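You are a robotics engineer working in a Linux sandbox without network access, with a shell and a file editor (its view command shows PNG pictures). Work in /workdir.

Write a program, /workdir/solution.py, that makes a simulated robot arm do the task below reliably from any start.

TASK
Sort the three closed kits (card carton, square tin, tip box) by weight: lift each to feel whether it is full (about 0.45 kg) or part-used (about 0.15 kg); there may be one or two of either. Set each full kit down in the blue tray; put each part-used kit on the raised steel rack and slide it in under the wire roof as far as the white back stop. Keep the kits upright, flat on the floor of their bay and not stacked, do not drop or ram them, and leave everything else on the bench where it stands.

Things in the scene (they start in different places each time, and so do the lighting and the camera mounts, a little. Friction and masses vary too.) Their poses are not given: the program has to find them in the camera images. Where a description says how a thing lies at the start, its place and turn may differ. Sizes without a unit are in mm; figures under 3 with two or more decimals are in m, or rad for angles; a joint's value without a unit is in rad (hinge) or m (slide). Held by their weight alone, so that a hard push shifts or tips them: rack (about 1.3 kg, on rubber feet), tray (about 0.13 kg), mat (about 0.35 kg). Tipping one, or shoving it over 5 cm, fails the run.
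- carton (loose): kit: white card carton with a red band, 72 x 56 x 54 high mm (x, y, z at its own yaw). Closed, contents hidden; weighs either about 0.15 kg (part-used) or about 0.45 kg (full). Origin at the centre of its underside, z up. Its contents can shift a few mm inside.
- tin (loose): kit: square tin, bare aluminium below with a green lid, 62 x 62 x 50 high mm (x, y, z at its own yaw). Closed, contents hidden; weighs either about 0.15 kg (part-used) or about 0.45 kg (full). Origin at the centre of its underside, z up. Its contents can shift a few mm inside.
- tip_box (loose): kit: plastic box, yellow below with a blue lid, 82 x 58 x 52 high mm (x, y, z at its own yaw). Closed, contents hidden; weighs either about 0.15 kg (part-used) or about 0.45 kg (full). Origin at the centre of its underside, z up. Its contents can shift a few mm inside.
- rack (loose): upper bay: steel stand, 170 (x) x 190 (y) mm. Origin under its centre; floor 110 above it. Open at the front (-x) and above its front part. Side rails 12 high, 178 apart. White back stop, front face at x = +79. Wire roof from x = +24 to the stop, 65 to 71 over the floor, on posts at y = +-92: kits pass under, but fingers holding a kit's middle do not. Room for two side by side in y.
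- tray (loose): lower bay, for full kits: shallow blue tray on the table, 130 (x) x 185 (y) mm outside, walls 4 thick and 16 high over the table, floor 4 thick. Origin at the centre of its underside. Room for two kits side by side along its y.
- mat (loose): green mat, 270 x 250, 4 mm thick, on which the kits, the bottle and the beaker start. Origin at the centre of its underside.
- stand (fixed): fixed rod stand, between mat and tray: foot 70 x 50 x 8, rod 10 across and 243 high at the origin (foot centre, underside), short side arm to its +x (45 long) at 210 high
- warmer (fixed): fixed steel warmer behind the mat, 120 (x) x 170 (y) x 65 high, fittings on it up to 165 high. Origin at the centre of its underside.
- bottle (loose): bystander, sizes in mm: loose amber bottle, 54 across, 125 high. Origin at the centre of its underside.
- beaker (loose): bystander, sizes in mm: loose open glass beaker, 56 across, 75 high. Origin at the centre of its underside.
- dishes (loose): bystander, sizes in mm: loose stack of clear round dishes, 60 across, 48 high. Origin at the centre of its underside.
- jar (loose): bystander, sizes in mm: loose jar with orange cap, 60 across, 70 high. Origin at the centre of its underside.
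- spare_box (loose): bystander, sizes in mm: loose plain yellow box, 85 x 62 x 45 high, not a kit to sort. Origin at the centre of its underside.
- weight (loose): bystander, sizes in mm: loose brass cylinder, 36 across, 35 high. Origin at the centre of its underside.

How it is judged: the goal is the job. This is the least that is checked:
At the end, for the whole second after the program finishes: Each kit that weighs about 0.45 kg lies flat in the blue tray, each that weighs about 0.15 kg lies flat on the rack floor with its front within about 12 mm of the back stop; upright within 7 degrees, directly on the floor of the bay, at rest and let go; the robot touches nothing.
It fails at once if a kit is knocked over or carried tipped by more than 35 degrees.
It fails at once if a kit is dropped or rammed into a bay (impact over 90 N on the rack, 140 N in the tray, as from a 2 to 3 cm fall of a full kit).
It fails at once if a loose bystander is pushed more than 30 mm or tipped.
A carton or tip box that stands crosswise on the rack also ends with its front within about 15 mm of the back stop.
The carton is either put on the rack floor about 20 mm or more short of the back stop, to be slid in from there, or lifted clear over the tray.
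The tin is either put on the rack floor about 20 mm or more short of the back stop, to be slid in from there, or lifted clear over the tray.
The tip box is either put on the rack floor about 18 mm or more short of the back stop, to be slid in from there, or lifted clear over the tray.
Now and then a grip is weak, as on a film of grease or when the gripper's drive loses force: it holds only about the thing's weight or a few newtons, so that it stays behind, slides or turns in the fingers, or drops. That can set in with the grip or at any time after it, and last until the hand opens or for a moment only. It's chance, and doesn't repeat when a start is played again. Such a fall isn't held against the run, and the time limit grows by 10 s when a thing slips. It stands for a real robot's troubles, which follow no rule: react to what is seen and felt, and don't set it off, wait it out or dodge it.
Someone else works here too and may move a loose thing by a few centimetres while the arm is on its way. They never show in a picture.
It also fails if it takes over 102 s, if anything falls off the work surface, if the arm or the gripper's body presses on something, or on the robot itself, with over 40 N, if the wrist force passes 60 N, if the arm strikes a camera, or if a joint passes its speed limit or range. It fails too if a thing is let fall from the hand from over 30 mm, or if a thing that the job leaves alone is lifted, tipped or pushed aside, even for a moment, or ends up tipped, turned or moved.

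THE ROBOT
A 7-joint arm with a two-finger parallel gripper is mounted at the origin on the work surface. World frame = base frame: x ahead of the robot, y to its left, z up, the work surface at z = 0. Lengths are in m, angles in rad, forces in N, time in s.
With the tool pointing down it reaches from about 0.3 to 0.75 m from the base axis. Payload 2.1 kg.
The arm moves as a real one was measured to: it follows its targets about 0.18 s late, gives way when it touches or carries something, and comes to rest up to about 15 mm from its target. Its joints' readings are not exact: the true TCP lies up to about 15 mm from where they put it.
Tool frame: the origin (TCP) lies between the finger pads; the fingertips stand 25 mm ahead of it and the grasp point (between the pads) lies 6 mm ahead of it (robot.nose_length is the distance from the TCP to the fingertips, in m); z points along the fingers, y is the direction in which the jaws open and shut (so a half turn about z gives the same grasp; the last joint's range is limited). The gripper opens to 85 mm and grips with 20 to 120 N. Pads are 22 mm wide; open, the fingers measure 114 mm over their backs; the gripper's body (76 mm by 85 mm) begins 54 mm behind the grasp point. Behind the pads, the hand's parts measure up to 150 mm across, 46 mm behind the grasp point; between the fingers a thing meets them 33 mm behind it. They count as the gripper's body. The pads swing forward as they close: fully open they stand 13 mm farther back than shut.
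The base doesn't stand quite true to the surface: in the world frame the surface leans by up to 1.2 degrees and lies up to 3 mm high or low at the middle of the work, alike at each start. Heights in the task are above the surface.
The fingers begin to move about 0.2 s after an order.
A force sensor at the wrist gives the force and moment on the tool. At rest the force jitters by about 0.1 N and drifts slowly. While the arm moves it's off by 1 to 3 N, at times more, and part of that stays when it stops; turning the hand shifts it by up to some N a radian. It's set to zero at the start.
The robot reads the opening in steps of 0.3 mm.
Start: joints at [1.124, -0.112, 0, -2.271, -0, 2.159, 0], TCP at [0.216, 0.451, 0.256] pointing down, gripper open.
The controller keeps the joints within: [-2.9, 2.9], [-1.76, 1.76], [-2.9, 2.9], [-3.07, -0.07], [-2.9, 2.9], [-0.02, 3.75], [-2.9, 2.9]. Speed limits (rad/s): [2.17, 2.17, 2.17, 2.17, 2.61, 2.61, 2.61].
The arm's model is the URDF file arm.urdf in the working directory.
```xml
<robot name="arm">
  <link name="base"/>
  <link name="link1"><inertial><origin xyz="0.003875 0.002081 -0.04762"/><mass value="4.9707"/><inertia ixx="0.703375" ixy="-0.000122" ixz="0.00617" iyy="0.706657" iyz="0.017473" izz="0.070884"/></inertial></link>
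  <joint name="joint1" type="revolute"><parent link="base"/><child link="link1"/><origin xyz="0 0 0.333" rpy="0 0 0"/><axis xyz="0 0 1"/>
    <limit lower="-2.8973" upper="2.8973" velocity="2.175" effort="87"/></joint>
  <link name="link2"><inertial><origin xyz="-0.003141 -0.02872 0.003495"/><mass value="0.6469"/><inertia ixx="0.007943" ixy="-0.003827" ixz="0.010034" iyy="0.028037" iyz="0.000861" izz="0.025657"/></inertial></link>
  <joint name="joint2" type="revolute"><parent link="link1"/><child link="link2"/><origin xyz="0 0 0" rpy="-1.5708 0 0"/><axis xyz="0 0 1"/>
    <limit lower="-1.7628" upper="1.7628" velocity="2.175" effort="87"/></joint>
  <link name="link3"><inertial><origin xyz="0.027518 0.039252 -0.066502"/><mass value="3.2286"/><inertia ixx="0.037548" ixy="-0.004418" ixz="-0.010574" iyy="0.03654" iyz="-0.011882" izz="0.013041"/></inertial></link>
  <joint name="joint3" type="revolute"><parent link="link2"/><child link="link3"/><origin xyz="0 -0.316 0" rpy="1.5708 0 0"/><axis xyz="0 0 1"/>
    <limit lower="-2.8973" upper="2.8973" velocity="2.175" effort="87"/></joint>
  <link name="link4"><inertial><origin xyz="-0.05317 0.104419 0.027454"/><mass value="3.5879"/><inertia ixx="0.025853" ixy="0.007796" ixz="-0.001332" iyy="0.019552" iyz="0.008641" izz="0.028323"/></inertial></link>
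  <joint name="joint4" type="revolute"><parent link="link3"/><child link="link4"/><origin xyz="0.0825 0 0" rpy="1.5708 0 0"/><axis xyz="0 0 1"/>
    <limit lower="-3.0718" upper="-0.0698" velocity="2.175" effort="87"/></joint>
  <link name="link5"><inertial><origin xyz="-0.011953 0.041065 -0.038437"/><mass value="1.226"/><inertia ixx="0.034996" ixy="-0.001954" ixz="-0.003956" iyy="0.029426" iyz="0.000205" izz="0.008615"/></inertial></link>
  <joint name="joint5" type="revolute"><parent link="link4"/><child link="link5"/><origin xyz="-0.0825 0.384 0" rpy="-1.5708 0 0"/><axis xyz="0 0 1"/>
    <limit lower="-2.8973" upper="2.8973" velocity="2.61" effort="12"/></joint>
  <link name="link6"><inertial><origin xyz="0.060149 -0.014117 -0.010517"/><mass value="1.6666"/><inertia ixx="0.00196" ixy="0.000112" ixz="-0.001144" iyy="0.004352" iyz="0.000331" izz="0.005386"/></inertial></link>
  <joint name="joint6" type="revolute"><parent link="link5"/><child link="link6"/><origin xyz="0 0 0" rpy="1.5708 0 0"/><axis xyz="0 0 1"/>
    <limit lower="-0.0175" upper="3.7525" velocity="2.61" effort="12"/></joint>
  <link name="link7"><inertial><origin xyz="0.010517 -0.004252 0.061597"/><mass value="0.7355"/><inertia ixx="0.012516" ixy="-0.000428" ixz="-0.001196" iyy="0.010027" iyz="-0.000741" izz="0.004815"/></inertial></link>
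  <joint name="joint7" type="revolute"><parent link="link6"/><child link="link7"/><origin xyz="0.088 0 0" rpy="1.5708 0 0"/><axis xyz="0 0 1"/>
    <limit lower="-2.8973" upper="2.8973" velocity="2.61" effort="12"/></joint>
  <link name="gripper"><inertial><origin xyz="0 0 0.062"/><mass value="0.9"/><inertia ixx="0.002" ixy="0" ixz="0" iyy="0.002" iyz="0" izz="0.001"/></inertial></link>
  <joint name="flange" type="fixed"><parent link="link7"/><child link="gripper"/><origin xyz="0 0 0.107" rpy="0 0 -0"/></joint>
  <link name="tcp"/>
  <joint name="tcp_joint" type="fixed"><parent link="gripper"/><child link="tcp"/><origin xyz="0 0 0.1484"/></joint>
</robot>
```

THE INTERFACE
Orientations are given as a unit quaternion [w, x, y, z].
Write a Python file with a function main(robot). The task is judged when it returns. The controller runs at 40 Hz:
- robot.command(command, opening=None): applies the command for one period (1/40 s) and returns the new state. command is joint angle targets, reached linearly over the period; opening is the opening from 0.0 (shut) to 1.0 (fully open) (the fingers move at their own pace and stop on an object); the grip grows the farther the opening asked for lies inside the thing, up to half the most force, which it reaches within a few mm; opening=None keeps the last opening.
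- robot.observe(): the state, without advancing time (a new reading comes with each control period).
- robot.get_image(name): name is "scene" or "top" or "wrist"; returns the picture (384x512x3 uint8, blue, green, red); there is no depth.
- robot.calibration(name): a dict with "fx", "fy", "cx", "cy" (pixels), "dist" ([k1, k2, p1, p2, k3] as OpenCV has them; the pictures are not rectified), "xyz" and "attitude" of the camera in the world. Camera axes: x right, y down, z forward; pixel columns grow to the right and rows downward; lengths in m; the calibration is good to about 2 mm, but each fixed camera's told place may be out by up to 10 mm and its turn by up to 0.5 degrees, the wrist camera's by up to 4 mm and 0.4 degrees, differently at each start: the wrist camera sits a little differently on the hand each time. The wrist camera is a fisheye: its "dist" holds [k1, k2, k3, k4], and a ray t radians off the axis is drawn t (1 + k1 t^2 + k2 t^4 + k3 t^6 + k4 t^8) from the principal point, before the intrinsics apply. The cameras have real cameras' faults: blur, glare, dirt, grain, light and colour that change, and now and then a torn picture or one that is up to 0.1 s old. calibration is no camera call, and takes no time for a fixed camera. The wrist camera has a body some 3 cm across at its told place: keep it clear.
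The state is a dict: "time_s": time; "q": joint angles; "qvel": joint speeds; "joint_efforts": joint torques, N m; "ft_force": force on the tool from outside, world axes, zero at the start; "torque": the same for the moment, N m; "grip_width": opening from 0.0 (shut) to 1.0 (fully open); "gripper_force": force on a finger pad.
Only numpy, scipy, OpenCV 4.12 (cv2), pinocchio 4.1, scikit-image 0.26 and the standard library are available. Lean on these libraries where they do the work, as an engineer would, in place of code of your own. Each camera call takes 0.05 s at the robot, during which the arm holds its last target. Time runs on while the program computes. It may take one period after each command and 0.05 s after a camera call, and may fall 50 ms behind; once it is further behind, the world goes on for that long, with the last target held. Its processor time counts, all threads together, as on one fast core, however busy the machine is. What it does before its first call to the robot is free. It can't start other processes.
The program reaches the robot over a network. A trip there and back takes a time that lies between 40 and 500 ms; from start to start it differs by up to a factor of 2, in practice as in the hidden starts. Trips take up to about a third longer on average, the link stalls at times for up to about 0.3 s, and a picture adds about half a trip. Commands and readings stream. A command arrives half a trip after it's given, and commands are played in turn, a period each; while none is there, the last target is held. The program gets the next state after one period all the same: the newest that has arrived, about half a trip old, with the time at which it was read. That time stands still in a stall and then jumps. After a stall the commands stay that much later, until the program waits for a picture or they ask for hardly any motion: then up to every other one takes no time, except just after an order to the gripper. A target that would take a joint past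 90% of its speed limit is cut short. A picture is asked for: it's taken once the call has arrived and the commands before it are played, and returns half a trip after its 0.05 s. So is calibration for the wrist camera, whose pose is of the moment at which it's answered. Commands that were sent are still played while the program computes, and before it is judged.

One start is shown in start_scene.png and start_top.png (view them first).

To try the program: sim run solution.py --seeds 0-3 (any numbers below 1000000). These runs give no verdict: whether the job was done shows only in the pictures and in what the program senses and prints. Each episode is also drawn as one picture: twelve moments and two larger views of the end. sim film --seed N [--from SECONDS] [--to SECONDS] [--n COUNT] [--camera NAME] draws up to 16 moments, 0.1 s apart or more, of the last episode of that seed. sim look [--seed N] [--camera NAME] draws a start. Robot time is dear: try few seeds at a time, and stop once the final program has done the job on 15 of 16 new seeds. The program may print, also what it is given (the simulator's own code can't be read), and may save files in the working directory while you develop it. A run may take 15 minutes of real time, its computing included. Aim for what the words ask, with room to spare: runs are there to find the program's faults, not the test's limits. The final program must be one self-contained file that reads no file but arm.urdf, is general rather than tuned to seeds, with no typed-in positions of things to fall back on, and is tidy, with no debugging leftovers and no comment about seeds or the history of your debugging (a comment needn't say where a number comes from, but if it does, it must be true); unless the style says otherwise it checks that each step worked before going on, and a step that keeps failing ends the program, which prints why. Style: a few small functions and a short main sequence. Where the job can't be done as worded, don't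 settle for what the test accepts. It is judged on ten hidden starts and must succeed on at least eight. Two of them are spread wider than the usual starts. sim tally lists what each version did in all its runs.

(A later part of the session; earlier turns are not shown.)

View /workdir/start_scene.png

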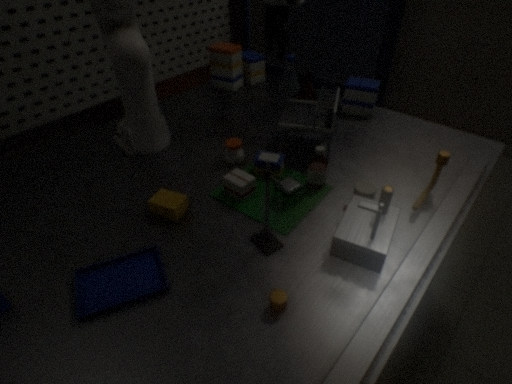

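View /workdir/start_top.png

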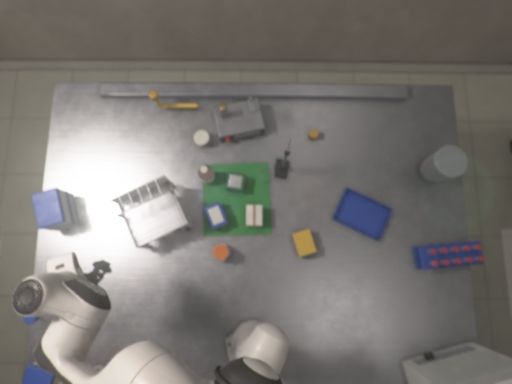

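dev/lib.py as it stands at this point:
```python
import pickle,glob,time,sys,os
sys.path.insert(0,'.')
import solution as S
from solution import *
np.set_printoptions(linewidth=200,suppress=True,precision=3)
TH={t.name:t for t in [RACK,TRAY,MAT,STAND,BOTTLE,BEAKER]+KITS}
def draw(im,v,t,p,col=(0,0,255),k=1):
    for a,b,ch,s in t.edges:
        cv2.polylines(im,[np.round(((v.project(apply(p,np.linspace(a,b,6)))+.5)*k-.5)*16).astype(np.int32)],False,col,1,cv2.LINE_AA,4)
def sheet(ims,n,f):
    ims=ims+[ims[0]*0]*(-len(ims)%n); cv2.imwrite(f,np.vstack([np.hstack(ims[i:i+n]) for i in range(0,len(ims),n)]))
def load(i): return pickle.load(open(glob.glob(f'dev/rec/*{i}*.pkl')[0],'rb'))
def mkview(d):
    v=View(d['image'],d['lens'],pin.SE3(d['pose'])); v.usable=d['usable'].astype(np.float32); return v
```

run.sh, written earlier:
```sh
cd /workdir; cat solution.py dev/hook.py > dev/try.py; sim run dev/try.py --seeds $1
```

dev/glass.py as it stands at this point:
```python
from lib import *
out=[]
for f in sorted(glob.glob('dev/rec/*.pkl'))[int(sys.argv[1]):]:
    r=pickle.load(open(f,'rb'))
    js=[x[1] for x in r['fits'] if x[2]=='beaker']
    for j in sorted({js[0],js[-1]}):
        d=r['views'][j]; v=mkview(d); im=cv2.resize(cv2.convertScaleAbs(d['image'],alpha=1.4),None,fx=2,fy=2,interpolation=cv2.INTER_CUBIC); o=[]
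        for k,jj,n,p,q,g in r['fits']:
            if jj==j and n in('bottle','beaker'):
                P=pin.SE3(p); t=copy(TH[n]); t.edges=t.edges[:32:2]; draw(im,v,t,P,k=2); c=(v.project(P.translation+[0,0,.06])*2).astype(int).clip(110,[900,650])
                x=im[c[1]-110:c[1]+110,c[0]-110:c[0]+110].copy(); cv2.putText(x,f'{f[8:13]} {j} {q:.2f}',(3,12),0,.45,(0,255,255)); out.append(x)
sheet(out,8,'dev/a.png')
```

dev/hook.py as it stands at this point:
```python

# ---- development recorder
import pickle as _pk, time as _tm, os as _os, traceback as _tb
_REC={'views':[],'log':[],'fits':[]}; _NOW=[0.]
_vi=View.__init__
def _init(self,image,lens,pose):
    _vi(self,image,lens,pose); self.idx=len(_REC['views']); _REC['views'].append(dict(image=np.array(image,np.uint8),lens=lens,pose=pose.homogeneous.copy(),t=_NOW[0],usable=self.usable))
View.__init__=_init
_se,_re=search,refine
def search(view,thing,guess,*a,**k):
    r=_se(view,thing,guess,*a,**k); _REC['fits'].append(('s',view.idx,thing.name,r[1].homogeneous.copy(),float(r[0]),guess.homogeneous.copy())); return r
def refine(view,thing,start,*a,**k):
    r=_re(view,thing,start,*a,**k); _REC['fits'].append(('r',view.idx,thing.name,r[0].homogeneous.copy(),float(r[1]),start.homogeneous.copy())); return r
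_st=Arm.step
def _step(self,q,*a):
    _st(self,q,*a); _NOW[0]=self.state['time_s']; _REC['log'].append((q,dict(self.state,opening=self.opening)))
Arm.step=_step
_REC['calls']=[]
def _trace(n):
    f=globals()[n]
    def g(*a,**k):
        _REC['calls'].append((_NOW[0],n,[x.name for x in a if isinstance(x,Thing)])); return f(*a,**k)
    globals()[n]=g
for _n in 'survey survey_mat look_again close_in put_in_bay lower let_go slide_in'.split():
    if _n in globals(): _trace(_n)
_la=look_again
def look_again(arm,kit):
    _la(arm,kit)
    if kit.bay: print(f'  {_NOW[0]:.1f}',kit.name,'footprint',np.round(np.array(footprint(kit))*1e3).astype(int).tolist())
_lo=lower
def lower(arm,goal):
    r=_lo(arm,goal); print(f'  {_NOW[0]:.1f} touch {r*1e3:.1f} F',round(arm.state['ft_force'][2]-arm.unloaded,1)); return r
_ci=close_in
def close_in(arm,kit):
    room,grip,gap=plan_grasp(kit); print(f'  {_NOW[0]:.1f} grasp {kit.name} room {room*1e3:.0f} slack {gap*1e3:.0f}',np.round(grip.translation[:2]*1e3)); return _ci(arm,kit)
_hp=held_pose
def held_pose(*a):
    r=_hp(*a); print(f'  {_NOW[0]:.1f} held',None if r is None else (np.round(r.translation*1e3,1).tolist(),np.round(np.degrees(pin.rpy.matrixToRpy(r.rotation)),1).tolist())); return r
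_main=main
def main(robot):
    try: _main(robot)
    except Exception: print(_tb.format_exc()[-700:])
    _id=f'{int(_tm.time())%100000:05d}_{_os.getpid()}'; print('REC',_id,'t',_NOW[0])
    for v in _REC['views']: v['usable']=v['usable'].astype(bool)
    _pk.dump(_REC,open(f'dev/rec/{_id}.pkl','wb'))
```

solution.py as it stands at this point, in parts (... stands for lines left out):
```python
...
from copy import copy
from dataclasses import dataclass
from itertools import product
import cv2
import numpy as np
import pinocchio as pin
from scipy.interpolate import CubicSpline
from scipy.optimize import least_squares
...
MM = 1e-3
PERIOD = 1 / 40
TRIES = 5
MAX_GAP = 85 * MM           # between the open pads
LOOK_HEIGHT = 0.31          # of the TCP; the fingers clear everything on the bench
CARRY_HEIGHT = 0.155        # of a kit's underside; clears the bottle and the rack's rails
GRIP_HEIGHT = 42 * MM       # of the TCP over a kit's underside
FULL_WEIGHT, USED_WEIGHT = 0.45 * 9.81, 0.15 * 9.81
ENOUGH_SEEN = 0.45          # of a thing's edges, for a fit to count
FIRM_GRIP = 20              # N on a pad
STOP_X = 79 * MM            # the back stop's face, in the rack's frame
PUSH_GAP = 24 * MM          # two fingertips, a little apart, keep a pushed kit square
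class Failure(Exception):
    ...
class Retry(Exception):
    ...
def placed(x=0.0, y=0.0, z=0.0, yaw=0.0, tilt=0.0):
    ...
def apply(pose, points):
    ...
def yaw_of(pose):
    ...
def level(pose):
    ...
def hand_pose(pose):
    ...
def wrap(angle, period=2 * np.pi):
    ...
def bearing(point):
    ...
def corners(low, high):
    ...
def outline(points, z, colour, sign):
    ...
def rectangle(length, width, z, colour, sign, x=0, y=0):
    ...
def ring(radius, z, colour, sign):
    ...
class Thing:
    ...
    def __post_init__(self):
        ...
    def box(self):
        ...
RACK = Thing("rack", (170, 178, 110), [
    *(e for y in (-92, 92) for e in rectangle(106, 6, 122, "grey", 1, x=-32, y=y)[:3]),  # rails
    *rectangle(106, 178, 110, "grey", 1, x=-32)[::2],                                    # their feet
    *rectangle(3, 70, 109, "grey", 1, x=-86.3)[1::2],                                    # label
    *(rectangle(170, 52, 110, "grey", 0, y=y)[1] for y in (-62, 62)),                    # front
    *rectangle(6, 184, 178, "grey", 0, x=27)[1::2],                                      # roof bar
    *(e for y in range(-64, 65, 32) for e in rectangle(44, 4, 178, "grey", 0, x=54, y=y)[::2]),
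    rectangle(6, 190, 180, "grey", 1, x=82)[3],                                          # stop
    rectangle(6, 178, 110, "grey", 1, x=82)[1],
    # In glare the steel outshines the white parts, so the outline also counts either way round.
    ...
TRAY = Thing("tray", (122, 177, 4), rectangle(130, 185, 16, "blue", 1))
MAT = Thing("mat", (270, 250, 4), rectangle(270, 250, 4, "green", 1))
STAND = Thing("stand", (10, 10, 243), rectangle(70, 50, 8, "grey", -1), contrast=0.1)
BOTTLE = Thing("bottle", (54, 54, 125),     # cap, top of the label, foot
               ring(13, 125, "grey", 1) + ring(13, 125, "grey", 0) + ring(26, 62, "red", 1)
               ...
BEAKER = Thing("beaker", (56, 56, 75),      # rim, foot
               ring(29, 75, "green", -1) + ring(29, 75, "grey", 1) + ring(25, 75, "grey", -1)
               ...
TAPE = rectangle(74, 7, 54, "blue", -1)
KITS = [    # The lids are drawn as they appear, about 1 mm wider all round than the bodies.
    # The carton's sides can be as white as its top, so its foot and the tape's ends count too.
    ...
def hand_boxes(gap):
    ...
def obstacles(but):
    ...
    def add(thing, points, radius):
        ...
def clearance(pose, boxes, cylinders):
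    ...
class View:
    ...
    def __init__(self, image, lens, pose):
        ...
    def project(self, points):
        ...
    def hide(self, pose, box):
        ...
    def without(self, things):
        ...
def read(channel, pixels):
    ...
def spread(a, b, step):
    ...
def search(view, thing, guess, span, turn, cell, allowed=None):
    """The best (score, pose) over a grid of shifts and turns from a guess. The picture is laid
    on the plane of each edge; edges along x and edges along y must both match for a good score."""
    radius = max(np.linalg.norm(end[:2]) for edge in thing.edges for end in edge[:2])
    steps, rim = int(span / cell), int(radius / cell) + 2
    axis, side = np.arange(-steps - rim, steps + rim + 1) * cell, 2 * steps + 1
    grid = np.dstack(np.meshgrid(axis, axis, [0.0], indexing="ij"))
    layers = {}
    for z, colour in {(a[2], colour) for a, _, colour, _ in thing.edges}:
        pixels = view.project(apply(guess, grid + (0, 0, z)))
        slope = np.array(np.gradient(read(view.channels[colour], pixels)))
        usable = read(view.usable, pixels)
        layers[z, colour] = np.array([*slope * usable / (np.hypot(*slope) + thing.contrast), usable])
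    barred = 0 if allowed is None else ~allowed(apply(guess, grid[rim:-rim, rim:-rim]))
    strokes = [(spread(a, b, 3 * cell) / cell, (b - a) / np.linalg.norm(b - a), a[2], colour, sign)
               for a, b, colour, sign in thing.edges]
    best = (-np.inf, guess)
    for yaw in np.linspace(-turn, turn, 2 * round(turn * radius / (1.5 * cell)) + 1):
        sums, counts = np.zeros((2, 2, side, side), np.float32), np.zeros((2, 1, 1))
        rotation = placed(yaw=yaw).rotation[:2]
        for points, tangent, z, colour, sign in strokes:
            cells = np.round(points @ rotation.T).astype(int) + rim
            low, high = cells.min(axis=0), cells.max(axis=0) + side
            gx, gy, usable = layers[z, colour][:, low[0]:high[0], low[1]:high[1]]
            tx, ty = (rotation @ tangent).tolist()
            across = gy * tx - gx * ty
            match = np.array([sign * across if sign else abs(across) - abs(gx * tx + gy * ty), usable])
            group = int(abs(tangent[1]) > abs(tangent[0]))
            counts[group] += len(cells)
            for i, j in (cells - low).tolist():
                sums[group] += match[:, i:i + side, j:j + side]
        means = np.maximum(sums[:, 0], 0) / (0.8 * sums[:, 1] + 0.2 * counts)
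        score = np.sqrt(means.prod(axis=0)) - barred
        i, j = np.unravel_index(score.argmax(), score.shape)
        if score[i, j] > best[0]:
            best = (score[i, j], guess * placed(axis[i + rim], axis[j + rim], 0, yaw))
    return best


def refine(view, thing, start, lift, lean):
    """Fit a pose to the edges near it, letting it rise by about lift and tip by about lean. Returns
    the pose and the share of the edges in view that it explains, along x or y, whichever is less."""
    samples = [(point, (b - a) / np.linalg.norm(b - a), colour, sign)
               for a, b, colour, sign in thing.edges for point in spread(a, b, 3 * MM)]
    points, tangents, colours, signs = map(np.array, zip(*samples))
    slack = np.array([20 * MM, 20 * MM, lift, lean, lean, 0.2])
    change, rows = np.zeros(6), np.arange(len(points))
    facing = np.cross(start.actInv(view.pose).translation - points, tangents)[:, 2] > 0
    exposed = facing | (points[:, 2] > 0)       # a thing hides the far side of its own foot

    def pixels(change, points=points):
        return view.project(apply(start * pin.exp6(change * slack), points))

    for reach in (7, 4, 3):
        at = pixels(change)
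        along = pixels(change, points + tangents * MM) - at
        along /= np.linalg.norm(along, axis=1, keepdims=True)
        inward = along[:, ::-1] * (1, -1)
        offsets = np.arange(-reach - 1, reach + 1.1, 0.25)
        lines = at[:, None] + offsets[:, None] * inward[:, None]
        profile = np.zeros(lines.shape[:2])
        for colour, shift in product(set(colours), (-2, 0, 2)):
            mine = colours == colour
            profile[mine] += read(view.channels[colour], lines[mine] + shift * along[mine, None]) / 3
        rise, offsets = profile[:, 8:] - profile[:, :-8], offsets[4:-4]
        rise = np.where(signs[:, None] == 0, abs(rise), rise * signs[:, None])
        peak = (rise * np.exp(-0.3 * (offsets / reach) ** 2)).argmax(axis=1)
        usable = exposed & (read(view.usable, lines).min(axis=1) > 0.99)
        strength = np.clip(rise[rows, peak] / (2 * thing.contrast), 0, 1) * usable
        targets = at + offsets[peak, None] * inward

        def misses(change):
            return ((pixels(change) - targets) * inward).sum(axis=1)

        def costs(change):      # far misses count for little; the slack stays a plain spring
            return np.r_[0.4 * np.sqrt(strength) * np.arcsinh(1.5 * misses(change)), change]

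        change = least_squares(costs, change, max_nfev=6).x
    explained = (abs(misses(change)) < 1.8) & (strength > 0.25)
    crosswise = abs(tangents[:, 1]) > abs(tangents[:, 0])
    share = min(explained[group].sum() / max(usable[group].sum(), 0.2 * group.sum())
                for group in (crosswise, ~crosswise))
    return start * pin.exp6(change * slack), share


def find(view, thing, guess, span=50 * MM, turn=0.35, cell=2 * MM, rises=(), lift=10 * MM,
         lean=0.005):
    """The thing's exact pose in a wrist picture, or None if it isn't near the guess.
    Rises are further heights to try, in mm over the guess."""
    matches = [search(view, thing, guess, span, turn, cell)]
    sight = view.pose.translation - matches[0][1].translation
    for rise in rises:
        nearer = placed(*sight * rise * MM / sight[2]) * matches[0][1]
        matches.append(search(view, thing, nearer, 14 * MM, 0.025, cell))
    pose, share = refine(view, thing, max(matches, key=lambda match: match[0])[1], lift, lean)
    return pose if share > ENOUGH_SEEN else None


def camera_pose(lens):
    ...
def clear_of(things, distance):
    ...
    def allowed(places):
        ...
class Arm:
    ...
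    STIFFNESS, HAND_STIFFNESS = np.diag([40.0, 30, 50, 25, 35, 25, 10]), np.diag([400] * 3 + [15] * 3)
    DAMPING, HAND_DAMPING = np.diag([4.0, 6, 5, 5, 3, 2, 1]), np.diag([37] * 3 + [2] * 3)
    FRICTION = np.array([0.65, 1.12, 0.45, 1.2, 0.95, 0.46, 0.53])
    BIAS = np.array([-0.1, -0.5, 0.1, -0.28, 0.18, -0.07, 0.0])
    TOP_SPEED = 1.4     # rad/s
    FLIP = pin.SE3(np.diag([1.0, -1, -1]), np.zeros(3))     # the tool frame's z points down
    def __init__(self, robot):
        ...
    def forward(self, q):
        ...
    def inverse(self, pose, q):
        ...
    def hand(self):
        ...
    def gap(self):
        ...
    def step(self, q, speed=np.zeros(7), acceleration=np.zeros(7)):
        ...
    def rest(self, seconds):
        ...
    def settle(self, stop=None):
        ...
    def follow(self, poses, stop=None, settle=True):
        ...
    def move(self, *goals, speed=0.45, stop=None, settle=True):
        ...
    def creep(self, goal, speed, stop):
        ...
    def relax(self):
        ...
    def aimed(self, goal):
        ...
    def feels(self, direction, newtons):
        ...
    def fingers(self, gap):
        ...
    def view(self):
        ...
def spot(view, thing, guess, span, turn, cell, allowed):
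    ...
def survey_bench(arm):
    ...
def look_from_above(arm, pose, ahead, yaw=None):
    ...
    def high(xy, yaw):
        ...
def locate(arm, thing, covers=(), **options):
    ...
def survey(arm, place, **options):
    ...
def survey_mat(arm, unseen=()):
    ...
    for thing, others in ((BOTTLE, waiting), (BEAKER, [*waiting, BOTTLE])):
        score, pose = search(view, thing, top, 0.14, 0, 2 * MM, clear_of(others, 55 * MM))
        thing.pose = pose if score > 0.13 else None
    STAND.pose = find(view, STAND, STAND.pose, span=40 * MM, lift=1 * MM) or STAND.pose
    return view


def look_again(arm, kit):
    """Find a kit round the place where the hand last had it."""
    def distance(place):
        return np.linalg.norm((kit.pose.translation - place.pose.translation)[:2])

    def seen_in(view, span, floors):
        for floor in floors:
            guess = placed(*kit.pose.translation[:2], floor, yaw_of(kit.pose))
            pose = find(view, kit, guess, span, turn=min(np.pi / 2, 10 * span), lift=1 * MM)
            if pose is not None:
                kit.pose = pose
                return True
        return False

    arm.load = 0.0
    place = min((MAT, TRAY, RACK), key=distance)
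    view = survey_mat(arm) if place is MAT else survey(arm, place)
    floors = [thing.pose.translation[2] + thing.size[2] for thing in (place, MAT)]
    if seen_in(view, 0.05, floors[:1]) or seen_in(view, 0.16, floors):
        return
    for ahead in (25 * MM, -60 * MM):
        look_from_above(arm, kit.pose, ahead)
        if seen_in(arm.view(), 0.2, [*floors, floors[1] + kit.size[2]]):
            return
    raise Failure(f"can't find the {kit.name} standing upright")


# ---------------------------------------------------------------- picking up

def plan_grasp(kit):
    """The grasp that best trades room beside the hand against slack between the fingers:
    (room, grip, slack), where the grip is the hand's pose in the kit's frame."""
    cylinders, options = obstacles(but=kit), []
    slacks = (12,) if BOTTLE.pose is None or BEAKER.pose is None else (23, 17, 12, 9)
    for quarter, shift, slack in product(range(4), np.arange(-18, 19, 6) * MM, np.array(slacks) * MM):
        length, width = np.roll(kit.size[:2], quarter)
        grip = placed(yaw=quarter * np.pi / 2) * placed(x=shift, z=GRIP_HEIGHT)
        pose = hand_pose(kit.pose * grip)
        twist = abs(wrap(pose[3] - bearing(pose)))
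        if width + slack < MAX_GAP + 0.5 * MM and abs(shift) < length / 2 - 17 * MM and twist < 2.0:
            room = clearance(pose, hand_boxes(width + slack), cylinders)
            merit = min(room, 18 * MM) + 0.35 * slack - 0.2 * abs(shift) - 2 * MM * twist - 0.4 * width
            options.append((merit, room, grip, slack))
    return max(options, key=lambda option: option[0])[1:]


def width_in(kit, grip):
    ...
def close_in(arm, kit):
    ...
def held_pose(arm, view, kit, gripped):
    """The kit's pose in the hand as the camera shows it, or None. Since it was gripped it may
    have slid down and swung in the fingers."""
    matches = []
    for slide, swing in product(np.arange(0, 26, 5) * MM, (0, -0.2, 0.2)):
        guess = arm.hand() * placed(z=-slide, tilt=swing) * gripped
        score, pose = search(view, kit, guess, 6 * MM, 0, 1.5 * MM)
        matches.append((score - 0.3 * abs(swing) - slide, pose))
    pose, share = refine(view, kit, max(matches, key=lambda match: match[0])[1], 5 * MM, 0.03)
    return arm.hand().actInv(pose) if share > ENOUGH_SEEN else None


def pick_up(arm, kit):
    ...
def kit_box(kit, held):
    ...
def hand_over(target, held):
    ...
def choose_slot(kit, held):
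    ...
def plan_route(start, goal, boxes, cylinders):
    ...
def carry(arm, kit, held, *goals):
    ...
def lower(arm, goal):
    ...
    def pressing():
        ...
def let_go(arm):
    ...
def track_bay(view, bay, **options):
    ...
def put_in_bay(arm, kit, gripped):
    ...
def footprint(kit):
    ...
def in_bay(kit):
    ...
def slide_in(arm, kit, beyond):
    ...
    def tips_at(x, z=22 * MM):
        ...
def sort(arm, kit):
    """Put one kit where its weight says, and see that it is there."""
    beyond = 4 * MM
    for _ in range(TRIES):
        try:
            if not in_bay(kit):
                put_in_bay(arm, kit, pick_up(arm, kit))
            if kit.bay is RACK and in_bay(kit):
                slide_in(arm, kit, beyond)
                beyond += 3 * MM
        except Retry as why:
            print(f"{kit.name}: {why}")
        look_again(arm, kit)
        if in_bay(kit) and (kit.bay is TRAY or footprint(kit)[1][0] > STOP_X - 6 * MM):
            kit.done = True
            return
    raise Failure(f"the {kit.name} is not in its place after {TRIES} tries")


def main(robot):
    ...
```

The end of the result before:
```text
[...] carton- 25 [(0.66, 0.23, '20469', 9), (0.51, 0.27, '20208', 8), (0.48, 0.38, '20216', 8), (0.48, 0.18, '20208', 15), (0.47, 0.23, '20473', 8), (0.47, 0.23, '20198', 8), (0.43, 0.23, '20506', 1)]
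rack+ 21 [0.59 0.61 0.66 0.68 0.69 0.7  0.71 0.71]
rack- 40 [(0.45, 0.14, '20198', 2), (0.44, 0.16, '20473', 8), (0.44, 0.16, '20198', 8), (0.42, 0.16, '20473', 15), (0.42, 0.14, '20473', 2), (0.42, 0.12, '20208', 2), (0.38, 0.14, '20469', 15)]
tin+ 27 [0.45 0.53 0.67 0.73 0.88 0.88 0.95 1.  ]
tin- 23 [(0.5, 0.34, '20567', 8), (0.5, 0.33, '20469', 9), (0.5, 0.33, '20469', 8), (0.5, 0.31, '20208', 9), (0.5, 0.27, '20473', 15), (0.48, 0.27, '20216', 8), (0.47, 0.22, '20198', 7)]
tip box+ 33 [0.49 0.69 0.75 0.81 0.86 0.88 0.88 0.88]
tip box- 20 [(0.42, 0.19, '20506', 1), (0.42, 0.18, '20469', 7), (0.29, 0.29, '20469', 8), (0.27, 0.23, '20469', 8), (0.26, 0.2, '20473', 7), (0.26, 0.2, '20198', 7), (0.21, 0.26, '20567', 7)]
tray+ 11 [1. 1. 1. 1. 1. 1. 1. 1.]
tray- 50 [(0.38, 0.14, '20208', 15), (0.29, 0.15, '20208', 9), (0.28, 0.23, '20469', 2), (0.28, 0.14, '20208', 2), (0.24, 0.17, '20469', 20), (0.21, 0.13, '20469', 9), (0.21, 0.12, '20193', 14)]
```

```bash
cd /workdir; cat > dev/roof.py <<'E'
from lib import *
out=[]; pos={}
for f in sorted(glob.glob('dev/rec/*.pkl'))[1:]:
    r=pickle.load(open(f,'rb')); sc={}
    for k,j,n,p,q,g in r['fits']:
        if k=='s': sc[j,n]=max(q,sc.get((j,n),0)); continue
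        d=r['views'][j]; hi=d['pose'][2,3]>.4
        pos.setdefault((n,bool(hi)),[]).append(round(sc[j,n],2))
        if TH[n] in KITS and hi and p[2,3]>.08:
            v=mkview(d); im=cv2.resize(cv2.convertScaleAbs(d['image'],alpha=1.4),None,fx=2,fy=2,interpolation=cv2.INTER_CUBIC); P=pin.SE3(p)
            s,P=search(v,TH[n],P,.05,.5,.002); P,q2=refine(v,TH[n],P,.001,.005)
            c=(v.project(P.translation+[0,0,.05])*2).astype(int); x=im[c[1]-130:c[1]+110,c[0]-110:c[0]+110].copy(); draw(im,v,TH[n],P,k=2); y=im[c[1]-130:c[1]+110,c[0]-110:c[0]+110].copy()
            cv2.putText(x,f'{f[8:13]} {s:.2f} {q2:.2f}',(3,12),0,.45,(0,255,255)); out+=[x,y]
sheet(out,8,'dev/a.png')
for k in sorted(pos): print(k,sorted(pos[k])[:8])
E
python dev/roof.py
```

View /workdir/dev/a.png

```text
('carton', False) [0.28, 0.28, 0.29, 0.29, 0.3, 0.31, 0.31, 0.31]
('carton', True) [0.28, 0.42, 0.43, 0.45, 0.47, 0.47, 0.48, 0.48]
('mat', True) [0.58, 0.58, 0.58, 0.59, 0.59, 0.59, 0.6, 0.6]
('rack', False) [0.22, 0.24, 0.26, 0.28, 0.28, 0.28, 0.28, 0.31]
('rack', True) [0.35, 0.37, 0.39, 0.4, 0.41, 0.42, 0.42, 0.43]
('stand', True) [0.22, 0.24, 0.27, 0.3, 0.31, 0.31, 0.35, 0.35]
('tin', False) [0.24, 0.35, 0.39, 0.39, 0.4, 0.4, 0.4, 0.41]
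('tin', True) [0.43, 0.45, 0.46, 0.5, 0.51, 0.52, 0.55, 0.55]
('tip box', False) [0.43, 0.47, 0.48, 0.49, 0.49, 0.5, 0.51, 0.53]
('tip box', True) [0.41, 0.54, 0.54, 0.55, 0.59, 0.61, 0.67, 0.67]
('tray', False) [0.52, 0.55, 0.58, 0.59, 0.59, 0.6, 0.6, 0.61]
('tray', True) [0.54, 0.59, 0.61, 0.61, 0.62, 0.62, 0.63, 0.66]
```

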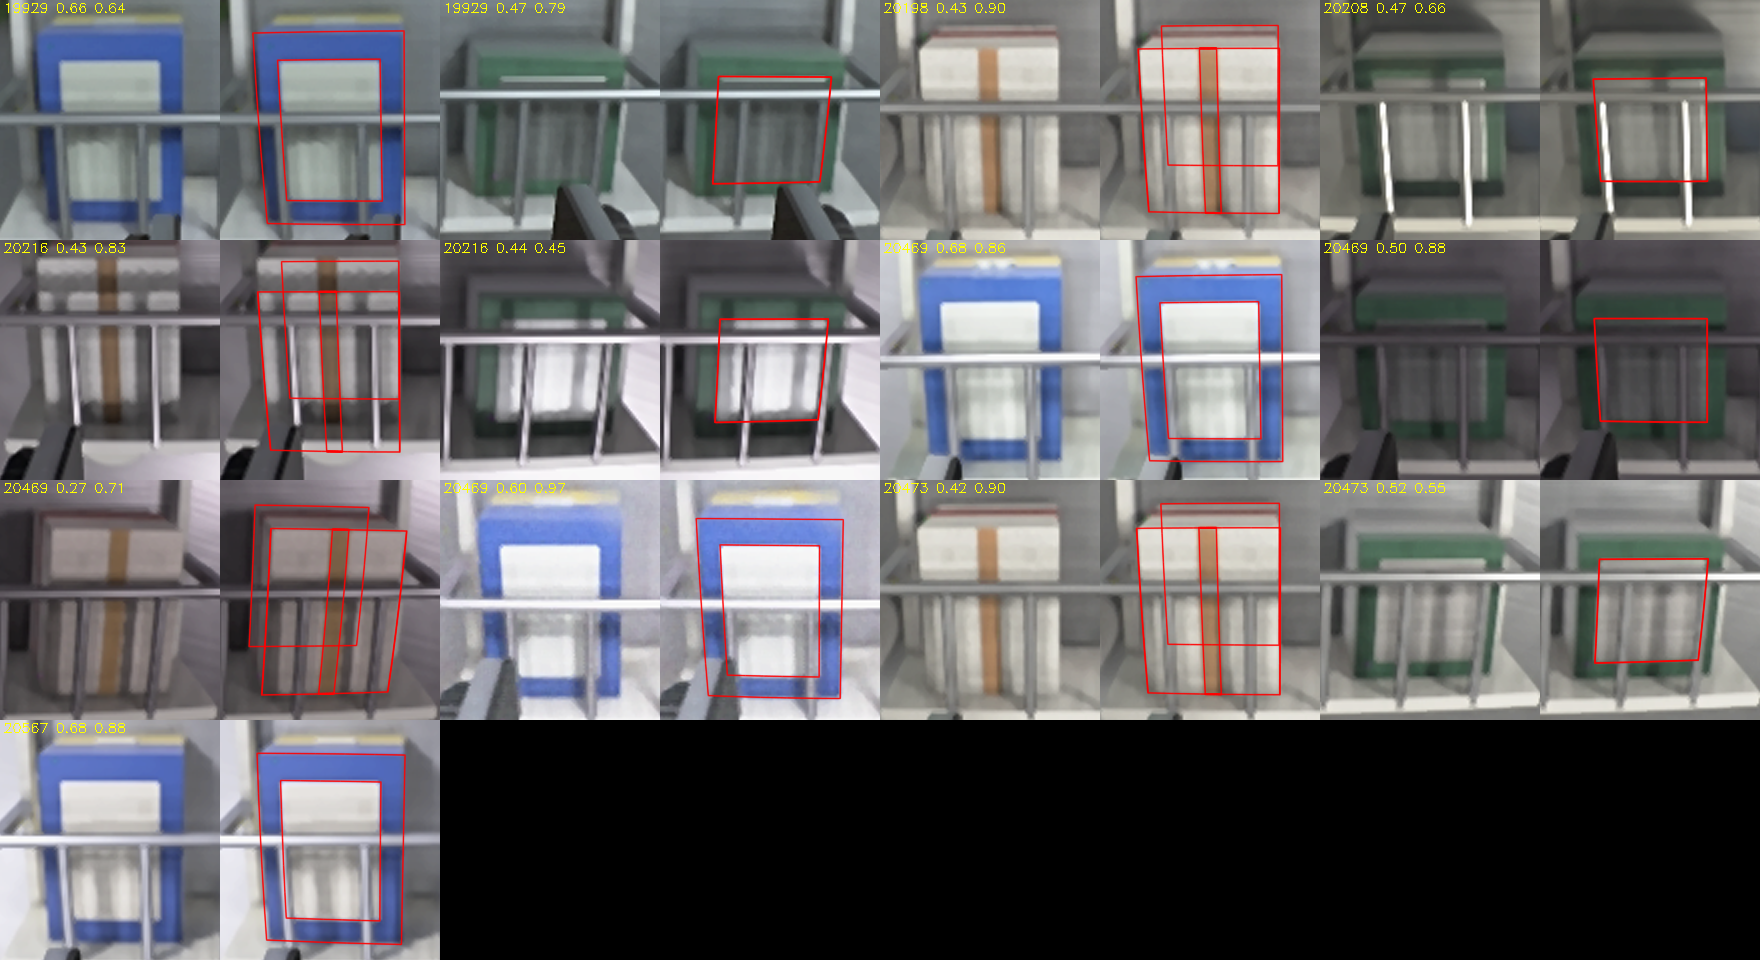

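```bash
cd /workdir; cat > dev/ed.py <<'E'
s=open('solution.py').read()
def rep(a,b):
    global s
    assert s.count(a)==1,(s.count(a),a); s=s.replace(a,b)
def between(a,b,new):
    global s
    i=s.index(a); j=s.index(b,i); s=s[:i]+new+s[j:]
def save(): open('solution.py','w').write(s)
E
python - <<'E'
exec(open('dev/ed.py').read())
between('def look_again','# ---------------------------------------------------------------- picking up','''def look_again(arm, kit, lost):
    """Find a kit again: just where the hand put it or, if it is lost, anywhere round there."""
    def distance(place):
        return np.linalg.norm((kit.pose.translation - place.pose.translation)[:2])

    def seen_in(view, floors, span, turn, least_score, least_share):
        guesses = [placed(*kit.pose.translation[:2], z, yaw_of(kit.pose)) for z in floors]
        score, pose = best(search(view, kit, guess, span, turn, 2 * MM) for guess in guesses)
        pose, share = refine(view, kit, pose, 1 * MM, 0.005)
        if score > least_score and share > least_share:
            kit.pose = level(pose)
            return True
        return False

    arm.load = 0.0
    place = min((MAT, TRAY, RACK), key=distance)
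    view = survey_mat(arm) if place is MAT else survey(arm, place)
    floor, bench = (thing.pose.translation[2] + thing.size[2] for thing in (place, MAT))
    if not lost and seen_in(view, [floor], 30 * MM, 0.3, 0.2, 0.3):
        return
    floors = [floor, bench] if place is RACK else [bench]
    if seen_in(view, floors, 0.14, np.pi / 2, 0.4, ENOUGH_SEEN):
        return
    for ahead in (25 * MM, -60 * MM, 90 * MM):
        look_from_above(arm, kit.pose, ahead)
        if seen_in(arm.view(), [*floors, bench + kit.size[2]], 0.18, np.pi / 2, 0.28, 0.55):
            return
    raise Failure(f"can't find the {kit.name} standing upright")


''')
rep('''def refine(''','''def best(matches):
    return max(matches, key=lambda match: match[0])


def refine(''')
s=s.replace("max(matches, key=lambda match: match[0])[1]","best(matches)[1]").replace("max(options, key=lambda option: option[0])","best(options)")
rep("    best = (-np.inf, guess)\n","    matches = []\n")
rep('''        if score[i, j] > best[0]:
            best = (score[i, j], guess * placed(axis[i + rim], axis[j + rim], 0, yaw))
    return best
''','''        matches.append((score[i, j], guess * placed(axis[i + rim], axis[j + rim], 0, yaw)))
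    return best(matches)
''')
rep('''        except Retry as why:
            print(f"{kit.name}: {why}")
        look_again(arm, kit)
''','''            look_again(arm, kit, lost=False)
        except Retry as why:
            print(f"{kit.name}: {why}")
            look_again(arm, kit, lost=True)
''')
save()
h=open('dev/hook.py').read().replace("def look_again(arm,kit):\n    _la(arm,kit)","def look_again(arm,kit,lost):\n    _la(arm,kit,lost)"); open('dev/hook.py','w').write(h)
E
bash dev/run.sh 7,9-15 | grep -v ' held (\|drawn'
```

```text
seed 7: ran (63.1 s, 2.87 s of it while the program computed)
  peaks (forces smoothed over 0.04 s; joint_speed as a share of its limit): {'wrist_N': 9.53, 'joint_speed': 0.54}
  printed:
      5.7 grasp carton room 51 slack 12 [0. 0.]
    carton: 0.18 kg, goes to the rack
      15.6 held None
      17.6 touch -0.3 F 3.9
      24.8 carton footprint [[6, -77, 109], [78, -21, 163]]
      26.8 grasp tip box room 76 slack 23 [0. 0.]
    tip box: 0.17 kg, goes to the rack
      37.4 touch -2.3 F 2.3
      44.4 tip box footprint [[-4, 20, 110], [79, 78, 162]]
      46.3 grasp tin room 23 slack 23 [0. 0.]
    tin: 0.47 kg, goes to the tray
      59.2 touch 5.0 F 0.4
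      61.4 tin footprint [[-32, -77, 4], [31, -15, 54]]
    all three kits are sorted
    REC 21171_4947 t 61.4417
seed 9: ran (62.29 s, 4.03 s of it while the program computed)
  peaks (forces smoothed over 0.04 s; joint_speed as a share of its limit): {'wrist_N': 8.37, 'joint_speed': 0.54}; upsets: ['rack was moved 22 mm at 14.6 s']
  printed:
      6.7 grasp tip box room 49 slack 23 [0. 0.]
    tip box: 0.15 kg, goes to the rack
      18.0 touch -1.6 F 2.9
      24.9 tip box footprint [[-7, -81, 109], [77, -21, 161]]
      27.1 grasp tin room 55 slack 23 [0. 0.]
    tin: 0.47 kg, goes to the tray
      38.2 touch 1.9 F 1.5
      40.3 tin footprint [[-33, -79, 4], [29, -16, 54]]
      42.0 grasp carton room 13 slack 23 [12.  0.]
    carton: 0.16 kg, goes to the rack
      53.1 touch -0.7 F 2.1
      60.3 carton footprint [[6, 21, 110], [78, 77, 164]]
    all three kits are sorted
    REC 21182_4952 t 60.2833
seed 10: ran (72.96 s, 3.22 s of it while the program computed)
  peaks (forces smoothed over 0.04 s; joint_speed as a share of its limit): {'wrist_N': 8.9, 'joint_speed': 0.58}
  printed:
      6.8 grasp tin room 55 slack 23 [0. 0.]
    tin: 0.18 kg, goes to the rack
      18.1 touch 0.9 F 1.6
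      25.6 tin footprint [[16, -77, 110], [78, -15, 160]]
      28.6 grasp carton room 62 slack 23 [0. 0.]
    carton: 0.45 kg, goes to the tray
      39.7 touch 1.0 F -0.2
      41.8 carton footprint [[-37, -79, 4], [35, -23, 58]]
      43.6 grasp tip box room 10 slack 23 [-18.   0.]
      48.5 held None
      50.1 touch 1.2 F 1.9
      52.3 grasp tip box room 13 slack 9 [-18.   0.]
    tip box: 0.16 kg, goes to the rack
      64.6 touch 3.4 F 2.0
      71.2 tip box footprint [[-5, 18, 110], [78, 77, 162]]
    all three kits are sorted
    REC 21214_4950 t 71.2
seed 11: ran (63.92 s, 2.79 s of it while the program computed)
  peaks (forces smoothed over 0.04 s; joint_speed as a share of its limit): {'wrist_N': 9.11, 'joint_speed': 0.54}
  printed:
      6.3 grasp tip box room 44 slack 23 [0. 0.]
    tip box: 0.17 kg, goes to the rack
      17.3 touch -0.9 F 1.0
      24.3 tip box footprint [[-4, -77, 109], [78, -19, 161]]
      26.6 grasp carton room 55 slack 23 [0. 0.]
    carton: 0.18 kg, goes to the rack
      37.5 touch -0.1 F 1.2
      44.6 carton footprint [[6, 19, 110], [79, 77, 164]]
      46.9 grasp tin room 48 slack 23 [0. 0.]
    tin: 0.39 kg, goes to the tray
      59.9 touch 1.9 F 2.1
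      62.1 tin footprint [[-32, -77, 4], [30, -15, 54]]
    all three kits are sorted
    REC 21184_4953 t 62.0833
seed 12: ran (66.28 s, 2.73 s of it while the program computed)
  peaks (forces smoothed over 0.04 s; joint_speed as a share of its limit): {'wrist_N': 8.66, 'joint_speed': 0.54}
  printed:
      6.3 grasp tip box room 48 slack 23 [0. 0.]
    tip box: 0.20 kg, goes to the rack
      17.3 touch -0.3 F 2.1
      24.5 tip box footprint [[-5, -78, 110], [78, -19, 162]]
      27.1 grasp carton room 84 slack 23 [0. 0.]
    carton: 0.17 kg, goes to the rack
      38.7 touch -2.4 F 1.6
      46.0 carton footprint [[6, 20, 110], [78, 77, 164]]
      48.6 grasp tin room 27 slack 23 [0. 0.]
    tin: 0.47 kg, goes to the tray
      62.4 touch 4.4 F 1.3
      64.6 tin footprint [[-33, -78, 4], [30, -15, 54]]
    all three kits are sorted
    REC 21399_10541 t 64.5667
seed 13: ran (63.14 s, 2.65 s of it while the program computed)
  peaks (forces smoothed over 0.04 s; joint_speed as a share of its limit): {'wrist_N': 10.18, 'joint_speed': 0.54}; upsets: ['rack was moved 32 mm at 12.1 s']
  printed:
      5.2 grasp carton room 51 slack 23 [0. 0.]
    carton: 0.17 kg, goes to the rack
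      16.0 touch -0.6 F 2.7
      23.3 carton footprint [[6, -77, 109], [79, -20, 163]]
      25.4 grasp tin room 44 slack 23 [0. 0.]
    tin: 0.17 kg, goes to the rack
      37.5 touch 0.1 F 3.2
      45.2 tin footprint [[17, 15, 109], [79, 78, 159]]
      47.1 grasp tip box room 33 slack 23 [0. 0.]
    tip box: 0.44 kg, goes to the tray
      59.5 touch 3.1 F 1.9
      61.5 tip box footprint [[-43, -77, 4], [40, -19, 56]]
    all three kits are sorted
    REC 21397_10749 t 61.5167
seed 14: ran (62.43 s, 2.73 s of it while the program computed)
  peaks (forces smoothed over 0.04 s; joint_speed as a share of its limit): {'wrist_N': 9.56, 'joint_speed': 0.54}
  printed:
      6.0 grasp tip box room 63 slack 23 [0. 0.]
    tip box: 0.50 kg, goes to the tray
      18.1 touch 2.3 F -0.4
      20.1 tip box footprint [[-41, -77, 4], [41, -19, 56]]
      22.0 grasp tin room 58 slack 23 [0. 0.]
    tin: 0.17 kg, goes to the rack
      32.9 touch 0.8 F 1.3
      40.2 tin footprint [[17, -77, 109], [79, -15, 159]]
      42.6 grasp carton room 17 slack 17 [-18.   0.]
    carton: 0.16 kg, goes to the rack
      51.9 held None
      53.8 touch 3.3 F 1.5
      60.6 carton footprint [[6, 21, 110], [79, 77, 164]]
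    all three kits are sorted
    REC 21396_10803 t 60.625
seed 15: ran (62.62 s, 3.1 s of it while the program computed)
  peaks (forces smoothed over 0.04 s; joint_speed as a share of its limit): {'wrist_N': 8.89, 'joint_speed': 0.55}
  printed:
      6.4 grasp carton room 49 slack 23 [0. 0.]
    carton: 0.50 kg, goes to the tray
      19.2 touch 0.0 F 0.7
      21.3 carton footprint [[-36, -78, 3], [36, -21, 57]]
      23.3 grasp tip box room 66 slack 23 [0. 0.]
    tip box: 0.18 kg, goes to the rack
      33.4 touch 0.5 F 1.7
      40.4 tip box footprint [[-5, -77, 109], [77, -18, 161]]
      42.5 grasp tin room 29 slack 23 [0. 0.]
    tin: 0.12 kg, goes to the rack
      53.3 touch 5.1 F 1.9
      60.9 tin footprint [[16, 17, 110], [79, 80, 160]]
    all three kits are sorted
    REC 21432_11602 t 60.875
8 run
```

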